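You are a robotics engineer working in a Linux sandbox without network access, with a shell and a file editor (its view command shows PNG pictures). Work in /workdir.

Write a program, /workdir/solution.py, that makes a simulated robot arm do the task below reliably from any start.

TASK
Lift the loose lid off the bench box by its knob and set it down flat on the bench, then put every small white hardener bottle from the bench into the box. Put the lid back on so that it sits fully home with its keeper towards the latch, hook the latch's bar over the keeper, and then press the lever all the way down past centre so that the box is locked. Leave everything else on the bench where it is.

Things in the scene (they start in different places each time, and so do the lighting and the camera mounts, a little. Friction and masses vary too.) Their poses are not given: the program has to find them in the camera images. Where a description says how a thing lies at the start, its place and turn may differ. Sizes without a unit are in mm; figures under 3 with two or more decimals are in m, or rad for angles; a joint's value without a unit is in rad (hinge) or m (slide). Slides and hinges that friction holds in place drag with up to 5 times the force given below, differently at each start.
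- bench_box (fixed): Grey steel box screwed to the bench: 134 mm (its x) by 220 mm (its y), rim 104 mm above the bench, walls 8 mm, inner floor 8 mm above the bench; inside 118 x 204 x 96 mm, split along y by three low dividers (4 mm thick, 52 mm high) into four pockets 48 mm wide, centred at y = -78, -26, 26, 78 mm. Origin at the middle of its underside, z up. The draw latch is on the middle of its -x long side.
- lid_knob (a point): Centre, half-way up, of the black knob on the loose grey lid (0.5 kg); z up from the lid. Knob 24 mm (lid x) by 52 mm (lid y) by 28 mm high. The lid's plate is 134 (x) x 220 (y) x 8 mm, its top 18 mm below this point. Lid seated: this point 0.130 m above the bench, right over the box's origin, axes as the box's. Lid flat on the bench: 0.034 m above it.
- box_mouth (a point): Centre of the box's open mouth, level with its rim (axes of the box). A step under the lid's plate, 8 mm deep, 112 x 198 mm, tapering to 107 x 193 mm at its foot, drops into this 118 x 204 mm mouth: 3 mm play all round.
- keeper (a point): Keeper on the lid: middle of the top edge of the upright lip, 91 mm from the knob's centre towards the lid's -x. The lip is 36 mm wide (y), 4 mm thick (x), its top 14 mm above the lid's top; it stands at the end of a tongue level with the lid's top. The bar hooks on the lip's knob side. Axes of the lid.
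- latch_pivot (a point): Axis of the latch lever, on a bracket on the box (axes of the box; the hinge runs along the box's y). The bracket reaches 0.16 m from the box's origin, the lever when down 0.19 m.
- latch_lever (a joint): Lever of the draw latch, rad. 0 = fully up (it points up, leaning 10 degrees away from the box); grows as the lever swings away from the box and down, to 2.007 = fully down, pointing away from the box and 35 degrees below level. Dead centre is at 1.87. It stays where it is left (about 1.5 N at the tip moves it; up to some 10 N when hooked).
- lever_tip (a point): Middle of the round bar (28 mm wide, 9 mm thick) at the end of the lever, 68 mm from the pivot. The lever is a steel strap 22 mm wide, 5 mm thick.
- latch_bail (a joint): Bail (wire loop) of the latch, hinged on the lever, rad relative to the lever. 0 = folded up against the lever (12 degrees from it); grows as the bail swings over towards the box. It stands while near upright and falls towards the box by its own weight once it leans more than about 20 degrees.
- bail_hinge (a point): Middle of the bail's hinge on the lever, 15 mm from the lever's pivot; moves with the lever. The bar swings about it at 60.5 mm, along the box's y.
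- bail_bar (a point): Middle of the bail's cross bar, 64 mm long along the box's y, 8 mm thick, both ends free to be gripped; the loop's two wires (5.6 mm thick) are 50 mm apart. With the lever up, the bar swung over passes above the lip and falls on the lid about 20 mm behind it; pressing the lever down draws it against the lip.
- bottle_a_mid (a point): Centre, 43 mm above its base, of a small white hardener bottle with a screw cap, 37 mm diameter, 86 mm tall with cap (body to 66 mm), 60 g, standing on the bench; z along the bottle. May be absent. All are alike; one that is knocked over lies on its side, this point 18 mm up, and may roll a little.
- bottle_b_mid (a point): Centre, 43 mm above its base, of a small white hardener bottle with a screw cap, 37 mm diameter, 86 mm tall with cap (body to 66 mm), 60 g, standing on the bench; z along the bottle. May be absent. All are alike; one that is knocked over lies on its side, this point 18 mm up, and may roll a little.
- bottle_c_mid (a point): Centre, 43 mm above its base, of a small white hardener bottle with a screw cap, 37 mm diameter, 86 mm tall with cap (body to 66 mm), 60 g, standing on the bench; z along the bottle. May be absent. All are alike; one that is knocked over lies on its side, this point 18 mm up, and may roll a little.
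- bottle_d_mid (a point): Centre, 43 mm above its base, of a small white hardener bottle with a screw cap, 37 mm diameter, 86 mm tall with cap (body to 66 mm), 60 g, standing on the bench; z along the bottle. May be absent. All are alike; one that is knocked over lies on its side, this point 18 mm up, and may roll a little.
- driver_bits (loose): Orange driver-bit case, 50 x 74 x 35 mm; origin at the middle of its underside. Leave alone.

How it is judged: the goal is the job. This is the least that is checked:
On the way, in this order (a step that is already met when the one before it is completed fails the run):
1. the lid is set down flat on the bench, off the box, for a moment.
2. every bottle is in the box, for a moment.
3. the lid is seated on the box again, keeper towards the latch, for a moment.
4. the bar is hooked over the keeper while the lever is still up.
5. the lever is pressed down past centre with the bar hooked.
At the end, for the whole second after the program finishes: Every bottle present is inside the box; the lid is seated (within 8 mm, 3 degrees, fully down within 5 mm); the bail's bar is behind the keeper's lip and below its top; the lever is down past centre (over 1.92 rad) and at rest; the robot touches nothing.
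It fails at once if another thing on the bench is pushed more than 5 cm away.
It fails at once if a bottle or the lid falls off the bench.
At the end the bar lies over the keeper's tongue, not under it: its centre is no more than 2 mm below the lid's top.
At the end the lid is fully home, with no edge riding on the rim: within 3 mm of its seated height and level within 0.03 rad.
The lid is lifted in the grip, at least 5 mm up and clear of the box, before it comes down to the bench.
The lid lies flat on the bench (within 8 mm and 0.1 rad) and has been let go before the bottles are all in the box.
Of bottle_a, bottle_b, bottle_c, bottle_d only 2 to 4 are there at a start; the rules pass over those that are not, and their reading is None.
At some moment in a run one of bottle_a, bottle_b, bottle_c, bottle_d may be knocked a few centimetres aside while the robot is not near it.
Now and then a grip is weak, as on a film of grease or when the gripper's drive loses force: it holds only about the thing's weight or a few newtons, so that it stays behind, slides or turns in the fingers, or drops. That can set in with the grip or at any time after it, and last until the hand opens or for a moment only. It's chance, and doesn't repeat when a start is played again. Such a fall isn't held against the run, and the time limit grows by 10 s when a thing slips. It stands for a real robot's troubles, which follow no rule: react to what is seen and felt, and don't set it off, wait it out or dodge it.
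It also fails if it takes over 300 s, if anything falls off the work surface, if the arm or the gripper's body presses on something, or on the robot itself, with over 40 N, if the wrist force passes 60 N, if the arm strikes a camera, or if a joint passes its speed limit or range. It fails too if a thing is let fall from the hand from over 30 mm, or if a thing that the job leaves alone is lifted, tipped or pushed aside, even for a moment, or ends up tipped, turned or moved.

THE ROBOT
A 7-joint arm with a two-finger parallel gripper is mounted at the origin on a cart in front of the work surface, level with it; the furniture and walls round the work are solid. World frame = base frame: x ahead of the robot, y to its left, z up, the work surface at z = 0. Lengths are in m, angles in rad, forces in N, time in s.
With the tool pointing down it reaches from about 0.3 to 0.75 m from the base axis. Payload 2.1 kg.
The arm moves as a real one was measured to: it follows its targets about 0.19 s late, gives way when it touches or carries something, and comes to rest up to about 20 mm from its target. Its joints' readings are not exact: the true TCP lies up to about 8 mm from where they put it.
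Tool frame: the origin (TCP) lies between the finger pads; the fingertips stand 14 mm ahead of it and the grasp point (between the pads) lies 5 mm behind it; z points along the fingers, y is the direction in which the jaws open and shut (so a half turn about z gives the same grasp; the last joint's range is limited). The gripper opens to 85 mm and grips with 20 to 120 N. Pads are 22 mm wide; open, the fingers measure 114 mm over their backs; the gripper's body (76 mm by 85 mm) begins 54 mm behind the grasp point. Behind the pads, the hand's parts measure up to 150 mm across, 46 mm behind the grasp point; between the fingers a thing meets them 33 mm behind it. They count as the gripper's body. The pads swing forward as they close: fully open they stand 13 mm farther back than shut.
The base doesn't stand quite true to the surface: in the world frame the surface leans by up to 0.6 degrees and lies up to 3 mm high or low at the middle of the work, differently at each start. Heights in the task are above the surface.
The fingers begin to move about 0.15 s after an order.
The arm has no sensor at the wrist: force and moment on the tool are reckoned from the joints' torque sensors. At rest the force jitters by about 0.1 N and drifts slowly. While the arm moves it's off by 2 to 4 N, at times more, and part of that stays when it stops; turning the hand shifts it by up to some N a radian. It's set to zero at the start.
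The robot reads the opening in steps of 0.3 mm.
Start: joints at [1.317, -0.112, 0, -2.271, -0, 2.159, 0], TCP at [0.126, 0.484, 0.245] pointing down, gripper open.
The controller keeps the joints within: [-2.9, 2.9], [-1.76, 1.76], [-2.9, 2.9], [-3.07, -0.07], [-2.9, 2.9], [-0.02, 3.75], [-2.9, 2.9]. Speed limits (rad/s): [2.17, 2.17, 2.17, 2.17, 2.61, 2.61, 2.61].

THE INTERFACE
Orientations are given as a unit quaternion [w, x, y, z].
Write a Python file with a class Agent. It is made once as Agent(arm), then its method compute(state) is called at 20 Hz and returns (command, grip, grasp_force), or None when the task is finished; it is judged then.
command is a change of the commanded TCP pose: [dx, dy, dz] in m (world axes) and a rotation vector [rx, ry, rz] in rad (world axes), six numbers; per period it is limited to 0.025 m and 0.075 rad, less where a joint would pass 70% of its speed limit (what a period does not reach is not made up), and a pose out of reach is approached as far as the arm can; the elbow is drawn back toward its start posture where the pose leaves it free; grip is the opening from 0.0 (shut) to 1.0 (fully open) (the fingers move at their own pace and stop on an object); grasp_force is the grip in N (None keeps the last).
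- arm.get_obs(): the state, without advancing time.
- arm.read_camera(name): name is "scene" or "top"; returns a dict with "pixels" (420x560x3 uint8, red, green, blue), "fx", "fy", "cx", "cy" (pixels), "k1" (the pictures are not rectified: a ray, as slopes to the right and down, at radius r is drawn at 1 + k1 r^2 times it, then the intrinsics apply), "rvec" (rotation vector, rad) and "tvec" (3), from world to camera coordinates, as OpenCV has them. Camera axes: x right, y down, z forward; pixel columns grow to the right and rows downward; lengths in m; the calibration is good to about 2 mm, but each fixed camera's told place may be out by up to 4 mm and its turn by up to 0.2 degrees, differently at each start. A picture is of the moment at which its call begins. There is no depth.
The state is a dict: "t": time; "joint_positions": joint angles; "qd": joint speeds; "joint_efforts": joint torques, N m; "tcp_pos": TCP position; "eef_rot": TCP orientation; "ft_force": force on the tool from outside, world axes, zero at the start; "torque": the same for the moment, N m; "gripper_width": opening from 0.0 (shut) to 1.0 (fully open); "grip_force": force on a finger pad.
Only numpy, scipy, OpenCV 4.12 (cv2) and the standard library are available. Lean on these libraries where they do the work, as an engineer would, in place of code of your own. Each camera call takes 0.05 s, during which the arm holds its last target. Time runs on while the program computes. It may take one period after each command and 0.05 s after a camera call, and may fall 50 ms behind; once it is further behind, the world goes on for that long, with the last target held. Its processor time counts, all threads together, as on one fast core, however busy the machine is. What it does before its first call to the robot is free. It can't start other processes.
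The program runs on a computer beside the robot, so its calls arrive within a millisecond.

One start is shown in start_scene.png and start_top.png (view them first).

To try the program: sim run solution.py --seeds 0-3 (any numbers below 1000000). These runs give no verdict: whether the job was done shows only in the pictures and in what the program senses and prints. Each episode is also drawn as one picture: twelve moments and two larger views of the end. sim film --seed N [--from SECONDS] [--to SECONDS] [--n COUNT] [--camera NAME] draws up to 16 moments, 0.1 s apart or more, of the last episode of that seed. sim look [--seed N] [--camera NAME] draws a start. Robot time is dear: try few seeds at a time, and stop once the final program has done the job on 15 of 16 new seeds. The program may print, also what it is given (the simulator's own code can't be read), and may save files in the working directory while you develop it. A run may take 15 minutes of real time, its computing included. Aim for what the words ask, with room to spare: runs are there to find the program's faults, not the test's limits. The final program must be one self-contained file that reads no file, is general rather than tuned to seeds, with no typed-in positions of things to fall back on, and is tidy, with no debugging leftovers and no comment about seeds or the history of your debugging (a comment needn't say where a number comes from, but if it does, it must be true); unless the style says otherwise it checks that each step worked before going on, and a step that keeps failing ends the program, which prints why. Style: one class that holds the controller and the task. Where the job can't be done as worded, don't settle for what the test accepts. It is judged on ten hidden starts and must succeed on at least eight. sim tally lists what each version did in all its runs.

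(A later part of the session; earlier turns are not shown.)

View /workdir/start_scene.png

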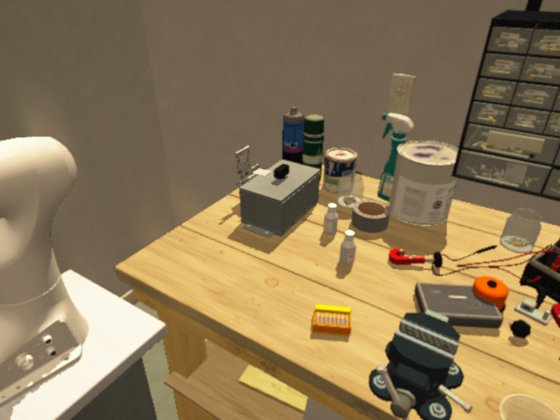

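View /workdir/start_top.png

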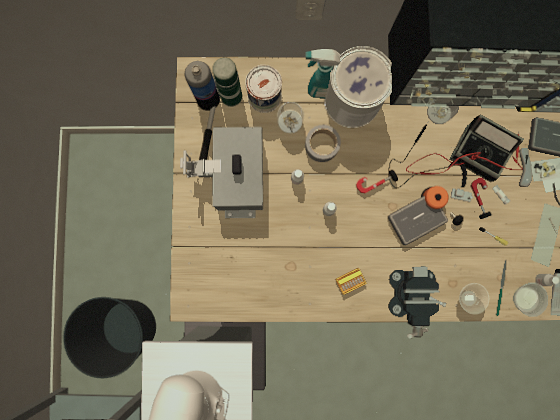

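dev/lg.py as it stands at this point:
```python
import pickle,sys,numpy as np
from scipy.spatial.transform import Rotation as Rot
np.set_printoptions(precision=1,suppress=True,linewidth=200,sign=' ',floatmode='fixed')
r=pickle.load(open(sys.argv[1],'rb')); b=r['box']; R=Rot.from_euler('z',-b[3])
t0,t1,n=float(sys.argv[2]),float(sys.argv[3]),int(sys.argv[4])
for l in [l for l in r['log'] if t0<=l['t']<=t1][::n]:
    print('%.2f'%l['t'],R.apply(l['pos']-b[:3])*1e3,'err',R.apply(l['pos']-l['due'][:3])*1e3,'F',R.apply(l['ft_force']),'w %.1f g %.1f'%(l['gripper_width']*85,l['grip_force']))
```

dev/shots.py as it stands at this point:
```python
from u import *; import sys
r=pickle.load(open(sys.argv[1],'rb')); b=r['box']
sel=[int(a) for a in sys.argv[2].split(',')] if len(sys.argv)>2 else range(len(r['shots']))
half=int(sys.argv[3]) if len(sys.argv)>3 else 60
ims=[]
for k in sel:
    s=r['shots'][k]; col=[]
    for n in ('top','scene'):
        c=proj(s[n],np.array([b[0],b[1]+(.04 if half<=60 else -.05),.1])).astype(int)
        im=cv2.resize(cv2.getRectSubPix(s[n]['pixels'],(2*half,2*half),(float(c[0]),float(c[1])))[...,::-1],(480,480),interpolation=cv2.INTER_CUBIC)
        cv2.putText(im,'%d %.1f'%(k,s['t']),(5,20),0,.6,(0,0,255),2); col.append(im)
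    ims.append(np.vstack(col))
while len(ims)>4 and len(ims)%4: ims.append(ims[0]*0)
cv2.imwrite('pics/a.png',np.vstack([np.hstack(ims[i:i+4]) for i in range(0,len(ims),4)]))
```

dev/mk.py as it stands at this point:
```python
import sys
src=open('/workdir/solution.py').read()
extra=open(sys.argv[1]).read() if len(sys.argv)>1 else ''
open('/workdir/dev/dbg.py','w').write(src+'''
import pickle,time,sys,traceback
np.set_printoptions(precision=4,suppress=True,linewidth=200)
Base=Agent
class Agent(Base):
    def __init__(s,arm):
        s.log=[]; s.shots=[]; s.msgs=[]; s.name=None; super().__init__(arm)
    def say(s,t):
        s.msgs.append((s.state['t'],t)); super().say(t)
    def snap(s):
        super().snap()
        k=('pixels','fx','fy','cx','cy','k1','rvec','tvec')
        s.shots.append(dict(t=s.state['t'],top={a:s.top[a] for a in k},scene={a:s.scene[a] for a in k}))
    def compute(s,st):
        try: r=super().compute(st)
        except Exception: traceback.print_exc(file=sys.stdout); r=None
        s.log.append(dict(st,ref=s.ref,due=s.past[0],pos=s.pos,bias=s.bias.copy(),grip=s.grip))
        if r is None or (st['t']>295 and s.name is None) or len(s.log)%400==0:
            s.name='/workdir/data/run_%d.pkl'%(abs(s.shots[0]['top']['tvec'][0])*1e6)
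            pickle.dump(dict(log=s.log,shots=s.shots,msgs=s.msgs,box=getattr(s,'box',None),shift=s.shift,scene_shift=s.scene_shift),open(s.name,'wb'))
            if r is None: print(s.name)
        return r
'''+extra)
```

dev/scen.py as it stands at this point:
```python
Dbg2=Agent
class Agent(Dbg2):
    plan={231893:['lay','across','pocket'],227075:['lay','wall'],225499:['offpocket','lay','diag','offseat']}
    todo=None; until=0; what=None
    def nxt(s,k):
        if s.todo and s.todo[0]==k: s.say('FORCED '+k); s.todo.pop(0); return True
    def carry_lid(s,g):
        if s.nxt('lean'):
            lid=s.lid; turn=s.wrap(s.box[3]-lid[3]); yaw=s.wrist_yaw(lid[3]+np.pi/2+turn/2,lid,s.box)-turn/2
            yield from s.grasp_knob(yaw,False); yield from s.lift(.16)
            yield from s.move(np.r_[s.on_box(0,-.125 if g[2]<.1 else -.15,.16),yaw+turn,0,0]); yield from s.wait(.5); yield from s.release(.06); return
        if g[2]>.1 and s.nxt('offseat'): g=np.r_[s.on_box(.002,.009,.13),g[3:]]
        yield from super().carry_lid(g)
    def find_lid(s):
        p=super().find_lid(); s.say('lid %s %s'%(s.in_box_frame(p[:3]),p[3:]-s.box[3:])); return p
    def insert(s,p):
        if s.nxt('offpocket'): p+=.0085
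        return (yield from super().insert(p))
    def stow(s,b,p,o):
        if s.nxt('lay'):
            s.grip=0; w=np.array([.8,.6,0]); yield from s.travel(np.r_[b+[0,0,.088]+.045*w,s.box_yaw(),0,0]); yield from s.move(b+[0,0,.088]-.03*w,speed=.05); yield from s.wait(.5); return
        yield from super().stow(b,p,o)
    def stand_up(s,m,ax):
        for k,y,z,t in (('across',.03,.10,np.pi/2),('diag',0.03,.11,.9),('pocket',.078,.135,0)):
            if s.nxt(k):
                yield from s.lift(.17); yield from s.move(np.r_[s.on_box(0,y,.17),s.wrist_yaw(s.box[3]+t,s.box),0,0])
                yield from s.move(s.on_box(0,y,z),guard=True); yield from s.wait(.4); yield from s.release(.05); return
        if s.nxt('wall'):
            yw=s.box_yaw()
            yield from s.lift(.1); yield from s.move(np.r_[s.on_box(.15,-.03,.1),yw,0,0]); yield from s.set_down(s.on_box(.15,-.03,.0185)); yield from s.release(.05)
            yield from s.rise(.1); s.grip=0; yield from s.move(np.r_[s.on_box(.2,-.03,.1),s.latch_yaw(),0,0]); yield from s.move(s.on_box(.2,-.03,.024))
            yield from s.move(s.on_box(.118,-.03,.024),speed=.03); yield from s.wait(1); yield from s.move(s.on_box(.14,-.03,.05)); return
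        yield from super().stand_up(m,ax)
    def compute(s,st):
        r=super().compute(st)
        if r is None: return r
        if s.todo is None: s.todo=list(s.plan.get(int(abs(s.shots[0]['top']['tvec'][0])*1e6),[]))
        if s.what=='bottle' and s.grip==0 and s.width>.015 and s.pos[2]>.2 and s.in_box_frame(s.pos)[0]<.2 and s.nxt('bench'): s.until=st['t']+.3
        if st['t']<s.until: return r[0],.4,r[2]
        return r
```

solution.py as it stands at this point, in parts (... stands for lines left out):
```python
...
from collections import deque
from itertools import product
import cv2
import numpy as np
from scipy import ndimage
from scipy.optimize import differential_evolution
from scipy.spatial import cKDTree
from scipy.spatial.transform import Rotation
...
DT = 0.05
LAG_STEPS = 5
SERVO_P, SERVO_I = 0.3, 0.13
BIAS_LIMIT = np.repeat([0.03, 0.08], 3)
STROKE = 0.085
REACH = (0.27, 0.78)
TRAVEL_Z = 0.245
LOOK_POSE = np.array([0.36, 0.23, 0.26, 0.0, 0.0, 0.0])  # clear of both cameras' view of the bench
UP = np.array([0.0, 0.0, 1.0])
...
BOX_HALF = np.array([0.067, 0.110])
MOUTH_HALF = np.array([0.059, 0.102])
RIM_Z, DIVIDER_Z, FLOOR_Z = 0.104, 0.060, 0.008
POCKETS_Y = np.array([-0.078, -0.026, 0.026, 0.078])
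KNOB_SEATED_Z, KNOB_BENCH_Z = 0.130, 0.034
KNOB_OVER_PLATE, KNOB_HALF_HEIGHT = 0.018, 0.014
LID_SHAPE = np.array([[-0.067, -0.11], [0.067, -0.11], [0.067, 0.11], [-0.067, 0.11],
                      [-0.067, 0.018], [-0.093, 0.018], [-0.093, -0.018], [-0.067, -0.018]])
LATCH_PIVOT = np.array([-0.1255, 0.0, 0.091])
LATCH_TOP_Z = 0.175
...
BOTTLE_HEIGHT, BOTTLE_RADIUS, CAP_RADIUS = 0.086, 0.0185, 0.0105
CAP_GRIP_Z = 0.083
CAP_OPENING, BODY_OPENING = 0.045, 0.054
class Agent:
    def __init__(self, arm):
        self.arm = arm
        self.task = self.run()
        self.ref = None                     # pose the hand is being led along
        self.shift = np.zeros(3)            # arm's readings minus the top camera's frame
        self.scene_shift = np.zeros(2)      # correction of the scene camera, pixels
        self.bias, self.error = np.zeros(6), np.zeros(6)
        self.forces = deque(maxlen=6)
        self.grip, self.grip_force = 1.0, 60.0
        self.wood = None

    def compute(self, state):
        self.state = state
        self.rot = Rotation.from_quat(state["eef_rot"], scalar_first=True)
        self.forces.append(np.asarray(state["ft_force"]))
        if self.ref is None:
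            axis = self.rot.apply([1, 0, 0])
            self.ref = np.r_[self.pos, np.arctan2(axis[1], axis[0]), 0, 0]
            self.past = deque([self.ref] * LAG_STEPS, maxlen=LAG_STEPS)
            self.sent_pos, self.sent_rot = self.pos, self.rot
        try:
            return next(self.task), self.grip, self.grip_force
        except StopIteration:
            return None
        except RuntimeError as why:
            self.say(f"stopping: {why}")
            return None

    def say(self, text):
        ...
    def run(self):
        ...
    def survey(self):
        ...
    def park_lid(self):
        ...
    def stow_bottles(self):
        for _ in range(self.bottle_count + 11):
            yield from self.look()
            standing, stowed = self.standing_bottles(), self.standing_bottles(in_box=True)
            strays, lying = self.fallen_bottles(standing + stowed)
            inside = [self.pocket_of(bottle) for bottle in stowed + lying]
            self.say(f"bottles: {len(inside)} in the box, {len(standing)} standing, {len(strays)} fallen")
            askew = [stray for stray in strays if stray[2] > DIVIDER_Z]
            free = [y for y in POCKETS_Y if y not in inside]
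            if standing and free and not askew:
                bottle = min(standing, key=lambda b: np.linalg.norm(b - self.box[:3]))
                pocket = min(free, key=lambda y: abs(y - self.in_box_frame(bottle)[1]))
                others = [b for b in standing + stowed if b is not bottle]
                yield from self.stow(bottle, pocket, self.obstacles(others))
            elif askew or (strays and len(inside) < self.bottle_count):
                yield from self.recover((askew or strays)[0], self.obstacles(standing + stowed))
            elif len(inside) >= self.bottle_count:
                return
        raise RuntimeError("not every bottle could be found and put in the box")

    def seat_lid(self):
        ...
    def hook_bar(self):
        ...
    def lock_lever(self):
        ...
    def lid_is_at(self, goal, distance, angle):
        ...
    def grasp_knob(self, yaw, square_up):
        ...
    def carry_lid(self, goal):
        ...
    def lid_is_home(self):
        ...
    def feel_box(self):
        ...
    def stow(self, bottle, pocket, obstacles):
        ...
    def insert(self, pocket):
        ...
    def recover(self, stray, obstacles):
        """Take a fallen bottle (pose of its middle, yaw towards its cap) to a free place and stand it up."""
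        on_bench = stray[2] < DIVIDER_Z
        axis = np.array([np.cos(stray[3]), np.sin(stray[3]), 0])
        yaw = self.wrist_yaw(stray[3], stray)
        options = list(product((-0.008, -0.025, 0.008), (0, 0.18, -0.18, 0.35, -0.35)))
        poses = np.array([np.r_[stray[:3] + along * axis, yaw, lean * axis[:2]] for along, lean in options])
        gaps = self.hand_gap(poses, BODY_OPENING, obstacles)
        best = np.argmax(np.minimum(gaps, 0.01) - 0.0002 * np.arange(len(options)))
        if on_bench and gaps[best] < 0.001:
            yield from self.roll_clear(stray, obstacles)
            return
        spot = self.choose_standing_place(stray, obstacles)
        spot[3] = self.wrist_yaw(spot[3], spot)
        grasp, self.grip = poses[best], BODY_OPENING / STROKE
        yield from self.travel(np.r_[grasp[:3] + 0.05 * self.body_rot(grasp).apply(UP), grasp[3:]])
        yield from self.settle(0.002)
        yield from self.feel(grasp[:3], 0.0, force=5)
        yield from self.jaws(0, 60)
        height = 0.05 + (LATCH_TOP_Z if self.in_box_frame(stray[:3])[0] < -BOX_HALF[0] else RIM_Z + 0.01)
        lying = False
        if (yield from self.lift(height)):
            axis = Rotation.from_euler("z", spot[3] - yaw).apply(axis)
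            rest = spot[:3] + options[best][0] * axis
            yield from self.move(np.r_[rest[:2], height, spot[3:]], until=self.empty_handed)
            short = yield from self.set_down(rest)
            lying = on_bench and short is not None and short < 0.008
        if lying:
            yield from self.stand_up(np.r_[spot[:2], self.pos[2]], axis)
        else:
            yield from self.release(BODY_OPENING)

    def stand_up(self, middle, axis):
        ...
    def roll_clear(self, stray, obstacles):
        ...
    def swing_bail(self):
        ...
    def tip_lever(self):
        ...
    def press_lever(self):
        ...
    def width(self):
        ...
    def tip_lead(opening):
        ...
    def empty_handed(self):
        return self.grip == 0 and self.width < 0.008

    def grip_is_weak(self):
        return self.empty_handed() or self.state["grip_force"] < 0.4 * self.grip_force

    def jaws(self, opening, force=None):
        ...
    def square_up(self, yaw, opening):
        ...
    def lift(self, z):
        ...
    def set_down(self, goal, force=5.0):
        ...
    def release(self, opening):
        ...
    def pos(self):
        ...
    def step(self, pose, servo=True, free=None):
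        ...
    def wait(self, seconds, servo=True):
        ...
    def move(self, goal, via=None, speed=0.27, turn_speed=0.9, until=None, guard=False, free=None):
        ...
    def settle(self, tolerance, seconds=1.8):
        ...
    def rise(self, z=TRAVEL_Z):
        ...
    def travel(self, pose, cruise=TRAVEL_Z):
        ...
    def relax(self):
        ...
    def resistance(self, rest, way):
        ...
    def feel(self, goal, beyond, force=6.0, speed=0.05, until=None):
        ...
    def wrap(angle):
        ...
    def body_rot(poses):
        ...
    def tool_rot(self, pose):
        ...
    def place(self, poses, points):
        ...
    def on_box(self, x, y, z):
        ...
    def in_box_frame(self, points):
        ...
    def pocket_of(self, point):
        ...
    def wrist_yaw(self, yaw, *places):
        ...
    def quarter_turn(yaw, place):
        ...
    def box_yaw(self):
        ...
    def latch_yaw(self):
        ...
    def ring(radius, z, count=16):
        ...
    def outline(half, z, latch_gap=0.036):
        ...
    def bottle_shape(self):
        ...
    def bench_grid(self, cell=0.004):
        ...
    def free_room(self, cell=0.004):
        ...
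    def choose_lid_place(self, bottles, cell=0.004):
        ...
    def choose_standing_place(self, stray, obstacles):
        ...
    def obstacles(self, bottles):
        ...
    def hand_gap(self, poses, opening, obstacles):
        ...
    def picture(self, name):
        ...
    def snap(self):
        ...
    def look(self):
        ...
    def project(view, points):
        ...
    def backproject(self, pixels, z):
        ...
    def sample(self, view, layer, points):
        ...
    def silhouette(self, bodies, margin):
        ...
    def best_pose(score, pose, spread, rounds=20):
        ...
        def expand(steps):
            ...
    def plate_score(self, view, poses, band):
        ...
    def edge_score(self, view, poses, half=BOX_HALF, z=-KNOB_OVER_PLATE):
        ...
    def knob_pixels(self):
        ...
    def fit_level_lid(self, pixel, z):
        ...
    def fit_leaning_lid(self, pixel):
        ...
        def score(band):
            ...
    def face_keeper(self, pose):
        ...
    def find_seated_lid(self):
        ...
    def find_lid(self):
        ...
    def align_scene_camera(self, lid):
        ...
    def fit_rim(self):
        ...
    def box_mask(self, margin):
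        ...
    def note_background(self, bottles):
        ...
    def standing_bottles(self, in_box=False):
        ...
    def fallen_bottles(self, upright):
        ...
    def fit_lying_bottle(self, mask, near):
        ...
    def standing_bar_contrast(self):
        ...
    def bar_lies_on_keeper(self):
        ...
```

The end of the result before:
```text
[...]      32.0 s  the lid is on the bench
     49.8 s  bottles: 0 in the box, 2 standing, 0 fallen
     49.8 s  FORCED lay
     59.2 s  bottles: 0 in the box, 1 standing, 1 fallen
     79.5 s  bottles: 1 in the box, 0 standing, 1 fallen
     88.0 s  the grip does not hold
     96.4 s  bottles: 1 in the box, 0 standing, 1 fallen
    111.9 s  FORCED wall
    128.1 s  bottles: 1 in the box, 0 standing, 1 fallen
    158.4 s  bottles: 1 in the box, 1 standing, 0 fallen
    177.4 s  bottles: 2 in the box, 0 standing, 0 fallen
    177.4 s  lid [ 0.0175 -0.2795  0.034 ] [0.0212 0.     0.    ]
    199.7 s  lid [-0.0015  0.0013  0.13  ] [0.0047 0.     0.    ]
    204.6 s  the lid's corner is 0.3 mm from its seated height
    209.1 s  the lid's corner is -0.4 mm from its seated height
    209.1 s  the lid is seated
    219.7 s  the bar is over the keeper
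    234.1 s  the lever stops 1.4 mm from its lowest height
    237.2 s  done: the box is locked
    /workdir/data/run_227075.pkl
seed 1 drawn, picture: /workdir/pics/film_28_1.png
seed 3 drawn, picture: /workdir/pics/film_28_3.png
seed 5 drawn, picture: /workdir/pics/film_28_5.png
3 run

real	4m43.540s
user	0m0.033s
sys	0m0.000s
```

```bash
cd /workdir; python3 dev/lg.py data/run_231893.pkl 55.3 56.5 2; echo; python3 dev/lg.py data/run_231893.pkl 86 87.8 2; echo; python3 dev/lg.py data/run_225499.pkl 149 150.6 2; echo; python3 dev/lg.py data/run_227075.pkl 9 10.4 2; echo; python3 dev/lg.py data/run_227075.pkl 87.2 93 3;  python3 dev/shots.py data/run_231893.pkl 7,9 80; cp pics/a.png pics/c.png; python3 dev/shots.py data/run_227075.pkl 7 80;  cp pics/a.png pics/d.png; python3 dev/shots.py data/run_225499.pkl 5 80; python3 -c "
import cv2,numpy as np
cv2.imwrite('pics/a.png',np.hstack([cv2.imread('pics/%s.png'%n) for n in 'cda']))"
```

View /workdir/pics/a.png

```text
55.30 [ 242.3 -164.2   83.9] err [ 0.2  0.2  0.9] F [-2.4 -4.1 -0.7] w 45.1 g 0.0
55.40 [ 242.2 -164.3   83.9] err [ 0.2  0.2  0.9] F [-2.3 -3.8 -0.8] w 39.2 g 0.0
55.50 [ 242.2 -164.3   83.9] err [ 0.1  0.2  0.9] F [-2.2 -3.9 -0.5] w 24.4 g 0.1
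55.60 [ 242.4 -164.3   83.9] err [ 0.3  0.1  0.9] F [-2.7 -3.6  2.7] w 20.4 g 39.1
55.70 [ 242.4 -164.2   83.9] err [ 0.3  0.3  0.9] F [-2.5 -3.5  1.7] w 20.4 g 39.3
55.80 [ 242.8 -164.6   83.8] err [ 0.0  0.0  0.0] F [-2.2 -3.8  1.0] w 21.4 g 12.4
55.90 [ 243.1 -165.0   83.8] err [ 0.3 -0.4 -0.0] F [-3.0 -4.2 -0.5] w 21.4 g 11.2
56.00 [ 243.3 -165.4   83.7] err [ 0.5 -0.8 -0.2] F [-2.6 -3.4  1.4] w 21.4 g 11.1
56.10 [ 243.3 -165.4   83.5] err [ 0.5 -0.9 -0.3] F [-3.0 -3.6  1.7] w 21.4 g 11.1
56.20 [ 243.2 -165.4   83.4] err [ 0.0  0.0  0.0] F [-3.8 -3.7  2.0] w 21.4 g 11.1
56.30 [ 243.2 -165.5   83.3] err [-0.0 -0.0 -0.1] F [-3.6 -3.7  2.1] w 21.4 g 11.1
56.40 [ 243.3 -165.7   83.2] err [ 0.1 -0.2 -0.2] F [-3.1 -3.6  2.1] w 21.4 g 11.1
56.50 [ 243.4 -165.8   83.1] err [ 0.1 -0.4 -0.3] F [-2.7 -3.2  2.0] w 21.4 g 11.1

86.01 [138.8 -76.9  17.4] err [-0.2  0.0 -1.0] F [-2.3 -5.7 -0.4] w 54.0 g 0.0
86.11 [138.6 -77.0  16.1] err [-0.4 -0.1 -2.3] F [-1.5 -5.9 -0.3] w 54.0 g 0.0
86.21 [140.7 -77.4  16.6] err [ 1.7 -0.5 -1.9] F [-1.5 -5.8  1.2] w 40.9 g 0.4
86.31 [142.3 -77.2  17.7] err [ 3.3 -0.3 -0.7] F [-2.3 -5.2 -1.0] w 34.3 g 59.6
86.41 [141.8 -76.9  17.7] err [ 2.8 -0.0 -0.7] F [-2.4 -6.1 -1.5] w 34.3 g 59.7
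86.51 [140.9 -76.4  17.7] err [ 1.9  0.5 -0.7] F [-1.9 -6.7 -1.8] w 34.9 g 30.5
86.61 [140.0 -75.7  18.0] err [-0.4  0.4  0.2] F [-1.0 -6.4 -3.0] w 35.3 g 16.5
86.71 [139.7 -75.0  19.0] err [-0.7  1.1  1.2] F [-1.5 -5.2 -0.7] w 35.3 g 16.3
86.81 [139.7 -75.1  18.7] err [-0.7  0.9  1.0] F [-1.4 -5.3 -2.1] w 35.3 g 16.3
86.91 [140.1 -75.4  18.8] err [-0.3  0.7  1.0] F [-1.0 -5.8 -2.5] w 35.3 g 16.3
87.01 [140.4 -75.6  18.8] err [ 0.1 -0.1  0.0] F [-1.3 -6.1 -2.2] w 35.3 g 16.3
87.11 [140.5 -75.7  18.8] err [ 0.2 -0.2  0.0] F [-0.7 -6.2 -1.6] w 35.3 g 16.3
87.21 [140.3 -75.6  18.8] err [-0.0 -0.1  0.1] F [-0.7 -6.3 -1.6] w 35.3 g 16.3
87.31 [140.0 -75.5  18.9] err [-0.3  0.1  0.1] F [-0.5 -6.8  0.1] w 41.2 g 0.0
87.41 [139.8 -75.4  18.9] err [-0.4  0.2  0.1] F [-0.9 -7.0  0.1] w 53.7 g 0.0
87.51 [139.8 -75.3  18.9] err [-0.5  0.2  0.1] F [-1.1 -6.6  0.2] w 54.0 g 0.0
87.61 [139.9 -75.4  18.9] err [-0.4  0.1  0.2] F [-1.0 -6.2  0.3] w 54.0 g 0.0
87.71 [140.2 -75.6  19.0] err [-0.2 -0.0 -0.7] F [-1.8 -6.5  0.2] w 54.0 g 0.0

149.01 [ 192.9 -265.3   82.7] err [-0.7 -0.4 -0.3] F [ 1.9  1.9 -2.4] w 45.1 g 0.0
149.11 [ 193.1 -265.2   82.8] err [-0.5 -0.3 -0.2] F [ 1.9  1.6 -1.2] w 45.1 g 0.0
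149.21 [ 193.2 -265.1   82.9] err [-0.4 -0.2 -0.1] F [ 1.9  1.2 -1.5] w 39.2 g 0.0
149.31 [ 193.2 -265.0   83.0] err [-0.4 -0.2  0.0] F [ 2.4  1.1 -1.7] w 24.4 g 0.0
149.41 [ 193.7 -264.7   83.3] err [ 0.1  0.1  0.3] F [ 2.7  1.1 -1.9] w 20.1 g 39.1
149.51 [ 193.6 -264.7   83.2] err [ 0.0  0.1  0.2] F [ 2.8  1.0 -1.4] w 20.1 g 39.2
149.61 [ 193.6 -264.9   83.2] err [ 0.0  0.0  0.0] F [ 2.5  0.8 -1.8] w 21.4 g 9.7
149.71 [ 193.6 -265.2   83.4] err [ 0.1 -0.3  0.3] F [ 3.1 -0.8 -0.9] w 21.7 g 3.1
149.81 [ 194.0 -265.3   83.6] err [ 0.4 -0.4  0.4] F [ 2.1 -1.2 -0.9] w 21.7 g 3.1
149.91 [ 194.0 -265.3   83.6] err [ 0.4 -0.5  0.4] F [ 1.9 -1.6 -0.7] w 21.7 g 3.1
150.01 [ 194.0 -265.3   83.5] err [ 0.0  0.0  0.0] F [ 1.8 -1.4 -0.8] w 21.7 g 3.1
150.11 [ 194.0 -265.4   83.5] err [ 0.0 -0.0 -0.0] F [ 1.5 -0.8 -0.9] w 21.7 g 3.1
150.21 [ 194.2 -265.6   83.5] err [ 0.2 -0.3 -0.1] F [ 1.8 -0.9 -1.0] w 21.7 g 3.1
150.31 [ 194.4 -265.9   83.4] err [ 0.4 -0.6 -0.1] F [ 1.8 -0.3 -1.0] w 21.7 g 3.1
150.41 [ 194.6 -266.2   83.4] err [ 0.6 -0.9 -0.1] F [ 2.6 -1.3 -0.5] w 34.9 g 0.0
150.51 [ 194.8 -266.4   83.4] err [ 0.8 -1.1 -0.1] F [ 2.7 -0.7 -1.4] w 44.8 g 0.0

9.02 [ -2.7   1.6 129.1] err [ 0.1  1.0  0.1] F [ 1.8  4.3  0.4] w 65.9 g 0.0
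9.12 [ -2.7   1.6 129.0] err [ 0.1  1.0  0.0] F [ 1.4  4.6  0.7] w 51.4 g 0.0
9.22 [ -2.3   1.6 129.1] err [ 0.5  1.0  0.1] F [ 1.2  4.3  1.0] w 35.9 g 0.1
9.32 [   3.5    1.3  130.4] err [ 6.3  0.7  1.4] F [ 6.8  5.3 -1.0] w 22.4 g 98.7
9.42 [   4.2    0.6  130.2] err [ 0.0  0.0  0.0] F [ 2.9  4.4 -0.2] w 22.4 g 99.3
9.52 [   3.8    0.6  130.2] err [-0.4 -0.0 -0.0] F [ 5.0  2.7  2.3] w 22.4 g 99.6
9.62 [   5.3    0.1  130.1] err [ 0.0  0.0  0.0] F [ 1.5  4.5 -0.0] w 23.4 g 27.6
9.72 [  5.8  -0.4 130.7] err [ 0.5 -0.5  0.6] F [ 0.5  4.8 -1.2] w 23.4 g 25.0
9.82 [  5.8  -0.4 130.9] err [ 0.4 -0.5  0.8] F [ 0.1  3.9  1.4] w 23.4 g 25.1
9.92 [  5.8  -0.5 130.9] err [ 0.4 -0.5  0.8] F [ 0.3  3.9  1.7] w 23.4 g 25.1
10.02 [  5.8  -0.5 130.9] err [ 0.0  0.0  0.0] F [ 0.5  4.2  1.6] w 23.4 g 25.2
10.12 [  5.8  -0.5 130.9] err [-0.0 -0.0 -0.0] F [ 0.3  4.6  1.1] w 23.4 g 25.1
10.22 [  5.8  -0.5 130.9] err [-0.0 -0.0 -0.0] F [ 0.4  4.7  0.9] w 23.4 g 25.1
10.32 [  5.8  -0.5 130.9] err [-0.0 -0.0 -0.0] F [ 0.7  4.8  0.5] w 23.4 g 25.1

87.22 [387.7 -82.6  15.7] err [ 0.1  0.4 -1.8] F [ 4.8  2.5 -0.1] w 54.0 g 0.0
87.38 [388.8 -81.8  16.7] err [ 1.2  1.1 -0.9] F [ 5.2  0.7 -0.7] w 40.9 g 0.3
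87.53 [390.1 -81.7  17.7] err [ 2.5  1.3  0.1] F [ 4.6  1.7 -0.4] w 33.6 g 59.5
87.67 [390.1 -81.7  17.7] err [ 2.5  1.3  0.1] F [ 5.1  1.2 -0.9] w 33.6 g 59.6
87.83 [390.5 -81.3  18.9] err [ 3.0  1.6 -6.7] F [ 4.9 -1.6 -2.3] w 33.6 g 59.6
87.97 [393.9 -78.8  30.3] err [  6.3   4.2 -16.3] F [ 5.2  2.2 -2.5] w 33.6 g 58.4
88.12 [393.9 -74.6  59.0] err [-0.6  2.4 20.7] F [ 5.3  1.4 -0.4] w 33.3 g 61.0
88.28 [393.1 -73.4  70.7] err [-1.5  3.6 32.4] F [ 6.6  2.0  1.9] w 33.3 g 61.0
88.42 [389.8 -78.8  53.1] err [ 0.0  0.0  0.0] F [ 4.4  1.4 -2.1] w 33.3 g 61.0
88.58 [388.4 -81.5  43.8] err [-1.4 -2.7 -9.3] F [ 4.5  1.6 -1.9] w 33.3 g 61.0
88.72 [389.2 -78.6  47.6] err [-0.5  0.6 -2.6] F [ 4.0  2.1 -1.9] w 33.3 g 61.0
88.88 [389.3 -77.5  48.3] err [-0.0  2.3  3.3] F [ 4.5  3.5 -1.2] w 33.3 g 61.0
89.03 [389.6 -78.0  47.0] err [ 0.7  2.5  8.3] F [ 5.2  2.8  0.0] w 33.3 g 61.0
89.17 [389.7 -79.5  42.0] err [ 1.2  1.7  9.5] F [ 4.0  1.9  0.2] w 33.3 g 61.0
89.33 [389.1 -80.8  35.2] err [ 1.0  1.0  8.2] F [ 6.1  2.4 -0.2] w 33.3 g 61.0
89.47 [388.8 -82.4  30.6] err [ 0.8 -0.1  7.3] F [ 5.1  0.4  0.2] w 33.3 g 61.0
89.62 [388.7 -83.1  27.8] err [ 0.9 -0.5  7.5] F [ 4.5 -0.4  1.4] w 33.3 g 61.1
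89.78 [388.3 -83.7  25.1] err [ 0.8 -0.7  7.7] F [ 4.1  0.4  2.0] w 33.3 g 61.0
89.92 [388.4 -83.7  22.8] err [ 1.0 -0.4  8.4] F [ 4.7 -0.9  2.8] w 33.3 g 61.4
90.08 [388.4 -83.7  22.7] err [ 1.2 -0.0 11.3] F [ 4.8 -0.5  3.4] w 33.3 g 61.4
90.22 [388.5 -83.7  22.3] err [  1.5   0.3  13.8] F [ 4.5 -1.5  4.4] w 33.3 g 61.6
90.38 [388.7 -83.7  21.7] err [  1.9   0.7  16.3] F [ 3.3 -2.1  6.3] w 33.3 g 61.7
90.53 [388.9 -83.6  21.2] err [  2.3   1.1  18.7] F [ 3.4 -2.4  7.6] w 33.3 g 61.8
90.67 [389.1 -83.5  20.7] err [  2.7   1.5  21.2] F [ 3.7 -2.8  8.7] w 33.3 g 61.9
90.83 [389.2 -83.5  20.3] err [  3.0   1.9  23.7] F [ 3.5 -2.4 10.2] w 33.3 g 62.1
90.97 [389.3 -83.5  20.1] err [ 0.0  0.0  0.0] F [ 3.7 -2.9 11.4] w 33.3 g 62.1
91.12 [389.5 -83.1  21.1] err [ 0.2  0.4  1.0] F [ 2.0 -5.2  5.8] w 33.3 g 61.6
91.28 [389.6 -82.9  22.0] err [ 0.3  0.6  1.9] F [ 3.0 -4.9  3.0] w 33.3 g 61.4
91.42 [387.7 -81.0  22.2] err [-1.6  2.5  2.1] F [ 3.2  1.0  0.2] w 53.0 g 0.0
91.58 [385.8 -79.4  22.3] err [-3.5  4.0  2.2] F [ 4.8  1.8  0.8] w 54.0 g 0.0
91.72 [385.9 -79.5  22.3] err [-3.4  4.0  2.2] F [ 4.6  1.3  0.3] w 54.0 g 0.0
91.88 [388.1 -80.4  23.8] err [-0.7  4.3 -3.4] F [ 4.1  2.1 -1.3] w 54.0 g 0.0
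92.03 [393.2 -79.3  34.5] err [ 5.4  8.3 -9.8] F [ 4.9  1.4 -1.7] w 54.0 g 0.0
92.17 [395.6 -79.3  55.0] err [ 9.1 11.8 -9.8] F [ 5.2  2.4 -1.4] w 54.0 g 0.0
92.33 [392.9 -83.5  78.2] err [ 7.4 10.5 -3.7] F [ 6.3  2.2  0.7] w 54.0 g 0.0
92.47 [388.2 -89.6  93.3] err [ 3.1  5.6  4.3] F [ 4.8 -0.1  2.2] w 54.0 g 0.0
92.62 [384.3 -94.4  98.3] err [-0.7  0.9  1.4] F [ 5.7  1.4  0.6] w 54.0 g 0.0
92.78 [383.0 -96.0 107.4] err [ -2.0  -0.8 -10.1] F [ 4.8  0.6 -1.5] w 54.0 g 0.0
92.92 [382.0 -97.3 129.8] err [ -3.0  -2.1 -16.1] F [ 4.1  1.4 -1.9] w 54.0 g 0.0
```

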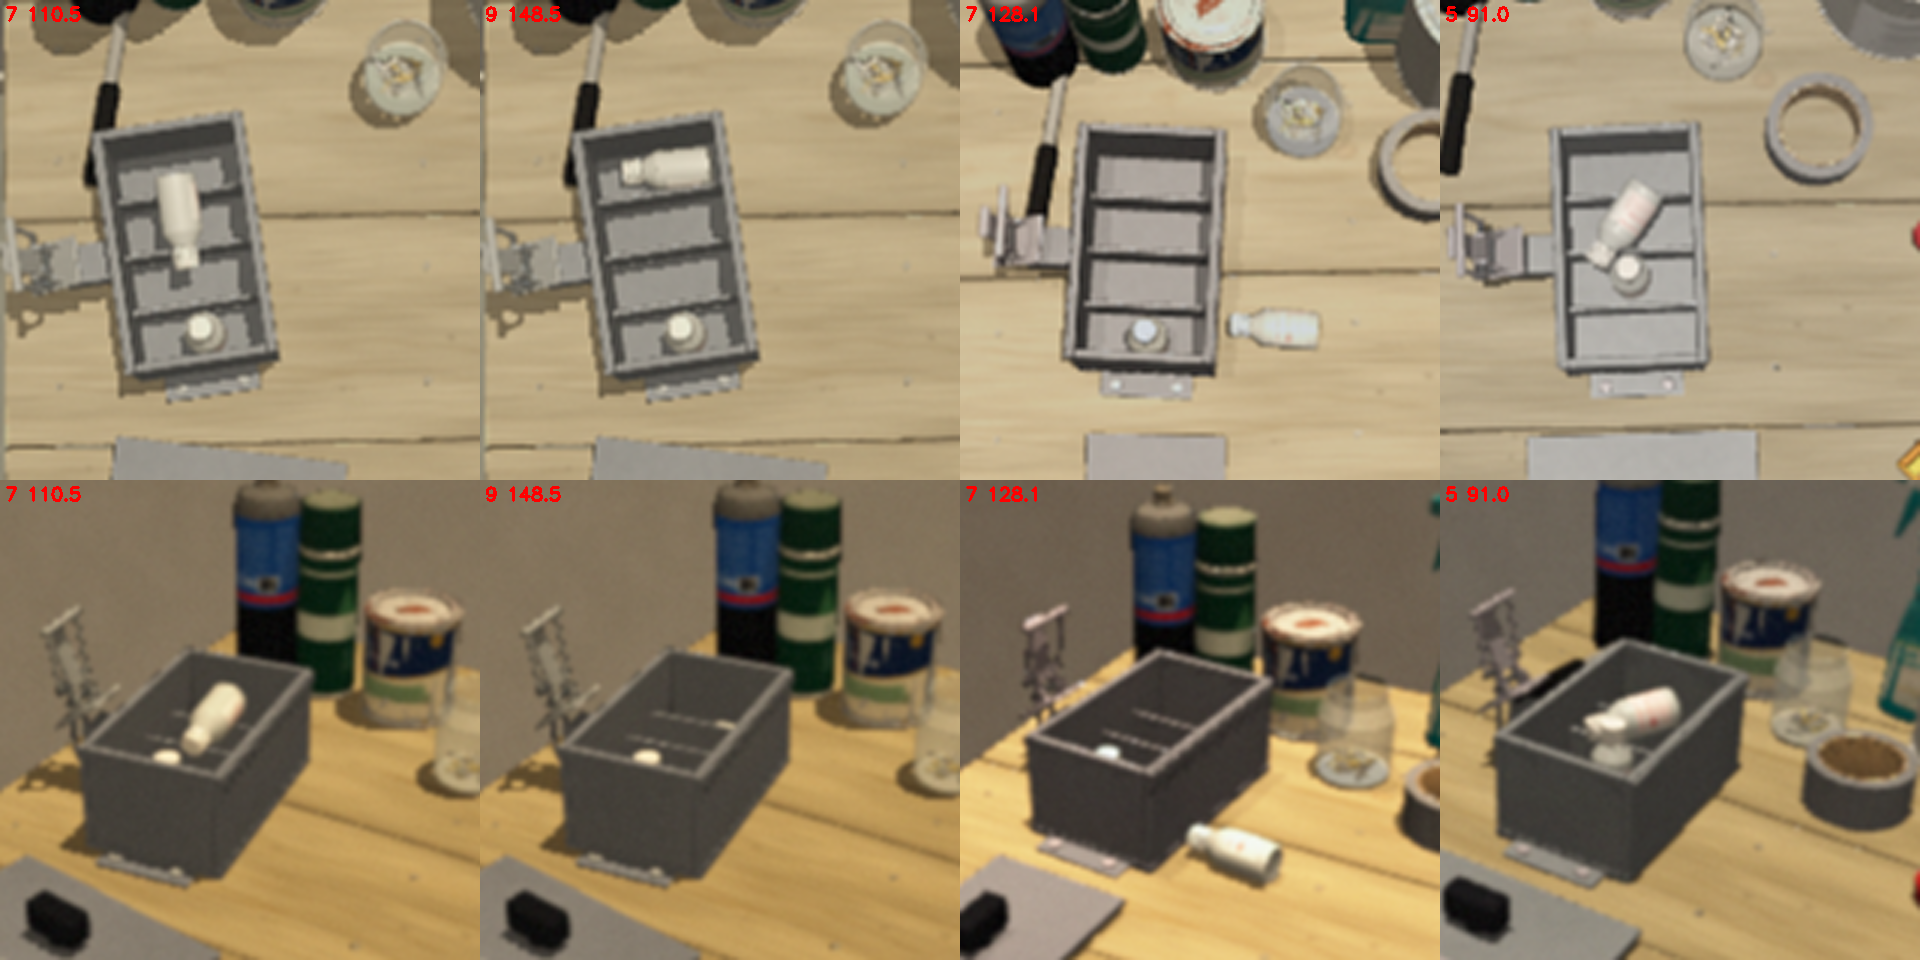

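```bash
cd /workdir; python3 - <<'E'
s=open('solution.py').read()
def rep(a,b):
    global s
    assert s.count(a)==1,a
    s=s.replace(a,b)
rep('''            inside = [self.pocket_of(bottle) for bottle in stowed + lying]
''','''            inside = [self.pocket_of(bottle) for bottle in stowed]
            inside += {self.pocket_of(bottle) for bottle in lying} - set(inside)  # a lying cap can pass for an upright one
''')
rep('''            elif len(inside) >= self.bottle_count:''','''            elif not standing and len(stowed + lying) >= self.bottle_count:''')
rep('''        self.forces = deque(maxlen=6)
''','''        self.forces, self.pad_forces = deque(maxlen=6), deque(maxlen=2)
''')
rep('''        self.forces.append(np.asarray(state["ft_force"]))
''','''        self.forces.append(np.asarray(state["ft_force"]))
        self.pad_forces.append(state["grip_force"])
''')
rep('self.state["grip_force"] < 0.4','max(self.pad_forces) < 0.4')
rep('self.width < 0.008','self.width < 0.012')
rep('''        lying = False
        if (yield from self.lift(height)):''','''        lying = False
        if self.width < 2 * BOTTLE_RADIUS + 0.005 and (yield from self.lift(height)):''')
rep('''        self.wood = None
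''','''        self.top = self.scene = None        # latest pictures
        self.box = self.lid = None          # poses of the box's origin and of the lid's knob
        self.wood = None                    # the bench's colour in the top camera
''')
open('solution.py','w').write(s)
s=open('dev/scen.py').read()
s=s.replace("225499:['offpocket','lay','diag','offseat']","225499:['lay','wall']")
s=s.replace("s.grip=0; yield from s.move(np.r_[s.on_box(.2,-.03,.1)","s.grip=.3; yield from s.move(np.r_[s.on_box(.2,-.03,.1)")
open('dev/scen.py','w').write(s)
E
python3 dev/mk.py dev/scen.py; time sim run dev/dbg.py --seeds 3,100-102
```

```text
seed 3: ran (284.84 s, 5.59 s of it while the program computed)
  peaks (forces smoothed over 0.04 s; joint_speed as a share of its limit): {'wrist_N': 27.03, 'joint_speed': 0.68}
  printed:
      0.0 s  box at [ 0.589 -0.19 ], 2 bottles
     21.0 s  lid [ 0.004  -0.2351  0.034 ] [1.5367 0.     0.    ]
     21.0 s  the lid is on the bench
     39.0 s  bottles: 0 in the box, 2 standing, 0 fallen
     39.0 s  FORCED lay
     47.9 s  bottles: 0 in the box, 1 standing, 1 fallen
     67.9 s  bottles: 1 in the box, 0 standing, 1 fallen
     82.8 s  FORCED wall
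    100.4 s  bottles: 1 in the box, 0 standing, 1 fallen
    100.4 s  no room to grip the fallen bottle; rolling it clear
    112.1 s  bottles: 1 in the box, 0 standing, 1 fallen
    112.1 s  no room to grip the fallen bottle; rolling it clear
    123.4 s  bottles: 1 in the box, 0 standing, 1 fallen
    123.4 s  no room to grip the fallen bottle; rolling it clear
    135.2 s  bottles: 1 in the box, 0 standing, 1 fallen
    135.2 s  no room to grip the fallen bottle; rolling it clear
    146.7 s  bottles: 1 in the box, 0 standing, 1 fallen
    164.9 s  the grip does not hold
    170.3 s  bottles: 1 in the box, 0 standing, 1 fallen
    201.1 s  bottles: 1 in the box, 1 standing, 0 fallen
    222.1 s  bottles: 2 in the box, 0 standing, 0 fallen
    222.1 s  lid [ 0.0041 -0.2358  0.034 ] [1.539 0.    0.   ]
    245.9 s  lid [ 0.0003 -0.0005  0.13  ] [0.0079 0.     0.    ]
    250.9 s  the lid's corner is -1.0 mm from its seated height
    255.4 s  the lid's corner is 0.2 mm from its seated height
    255.4 s  the lid is seated
    266.0 s  the bar is over the keeper
    280.2 s  the lever stops -0.7 mm from its lowest height
    283.2 s  done: the box is locked
    /workdir/data/run_225499.pkl
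seed 100: ran (157.17 s, 1.67 s of it while the program computed)
  peaks (forces smoothed over 0.04 s; joint_speed as a share of its limit): {'wrist_N': 29.71, 'joint_speed': 0.61}
  printed:
      0.0 s  box at [ 0.621 -0.123], 3 bottles
     20.2 s  lid [ 0.0432 -0.2571  0.034 ] [-1.0546  0.      0.    ]
     20.2 s  the lid is on the bench
     37.9 s  bottles: 0 in the box, 3 standing, 0 fallen
     57.5 s  bottles: 1 in the box, 2 standing, 0 fallen
     76.3 s  bottles: 2 in the box, 1 standing, 0 fallen
     96.4 s  bottles: 3 in the box, 0 standing, 0 fallen
     96.4 s  lid [ 0.0461 -0.2556  0.034 ] [-1.0445  0.      0.    ]
    118.6 s  lid [-0.0024  0.0013  0.13  ] [0.0169 0.     0.    ]
    123.3 s  the lid's corner is -0.1 mm from its seated height
    127.5 s  the lid's corner is -0.6 mm from its seated height
    127.5 s  the lid is seated
    138.2 s  the bar is over the keeper
    152.4 s  the lever stops -1.0 mm from its lowest height
    155.7 s  done: the box is locked
    /workdir/data/run_264726.pkl
seed 101: ran (159.55 s, 1.8 s of it while the program computed)
  peaks (forces smoothed over 0.04 s; joint_speed as a share of its limit): {'wrist_N': 30.97, 'joint_speed': 0.62}
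  printed:
      0.0 s  box at [ 0.562 -0.121], 3 bottles
     21.2 s  lid [ 0.0071 -0.2471  0.034 ] [-1.5714  0.      0.    ]
     21.2 s  the lid is on the bench
     39.1 s  bottles: 0 in the box, 3 standing, 0 fallen
     58.0 s  bottles: 1 in the box, 2 standing, 0 fallen
     77.3 s  bottles: 2 in the box, 1 standing, 0 fallen
     97.7 s  bottles: 3 in the box, 0 standing, 0 fallen
     97.7 s  lid [ 0.0048 -0.2479  0.034 ] [-1.5801  0.      0.    ]
    121.3 s  lid [-0.0002 -0.0005  0.13  ] [-0.0092  0.      0.    ]
    126.4 s  the lid's corner is -1.4 mm from its seated height
    130.8 s  the lid's corner is 0.4 mm from its seated height
    130.8 s  the lid is seated
    141.3 s  the bar is over the keeper
    155.0 s  the lever stops -1.3 mm from its lowest height
    158.1 s  done: the box is locked
    /workdir/data/run_254845.pkl
seed 102: ran (153.73 s, 1.43 s of it while the program computed)
  peaks (forces smoothed over 0.04 s; joint_speed as a share of its limit): {'wrist_N': 27.33, 'joint_speed': 0.62}
  printed:
      0.0 s  box at [ 0.574 -0.116], 3 bottles
     20.2 s  lid [ 0.0828 -0.2405  0.034 ] [4.6997 0.     0.    ]
     20.2 s  the lid is on the bench
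     38.0 s  bottles: 0 in the box, 3 standing, 0 fallen
     54.2 s  bottles: 1 in the box, 2 standing, 0 fallen
     73.0 s  bottles: 2 in the box, 1 standing, 0 fallen
     92.7 s  bottles: 3 in the box, 0 standing, 0 fallen
     92.7 s  lid [ 0.082 -0.241  0.034] [4.6956 0.     0.    ]
    116.6 s  lid [-0.0002  0.0031  0.13  ] [-0.006  0.     0.   ]
    121.2 s  the lid's corner is 0.1 mm from its seated height
    125.3 s  the lid's corner is -0.2 mm from its seated height
    125.3 s  the lid is seated
    135.9 s  the bar is over the keeper
    149.1 s  the lever stops 1.7 mm from its lowest height
    152.2 s  done: the box is locked
    /workdir/data/run_198860.pkl
seed 3 drawn, picture: /workdir/pics/film_32_3.png
seed 100 drawn, picture: /workdir/pics/film_32_100.png
seed 101 drawn, picture: /workdir/pics/film_32_101.png
seed 102 drawn, picture: /workdir/pics/film_32_102.png
4 run

real	3m57.395s
user	0m0.024s
sys	0m0.004s
```

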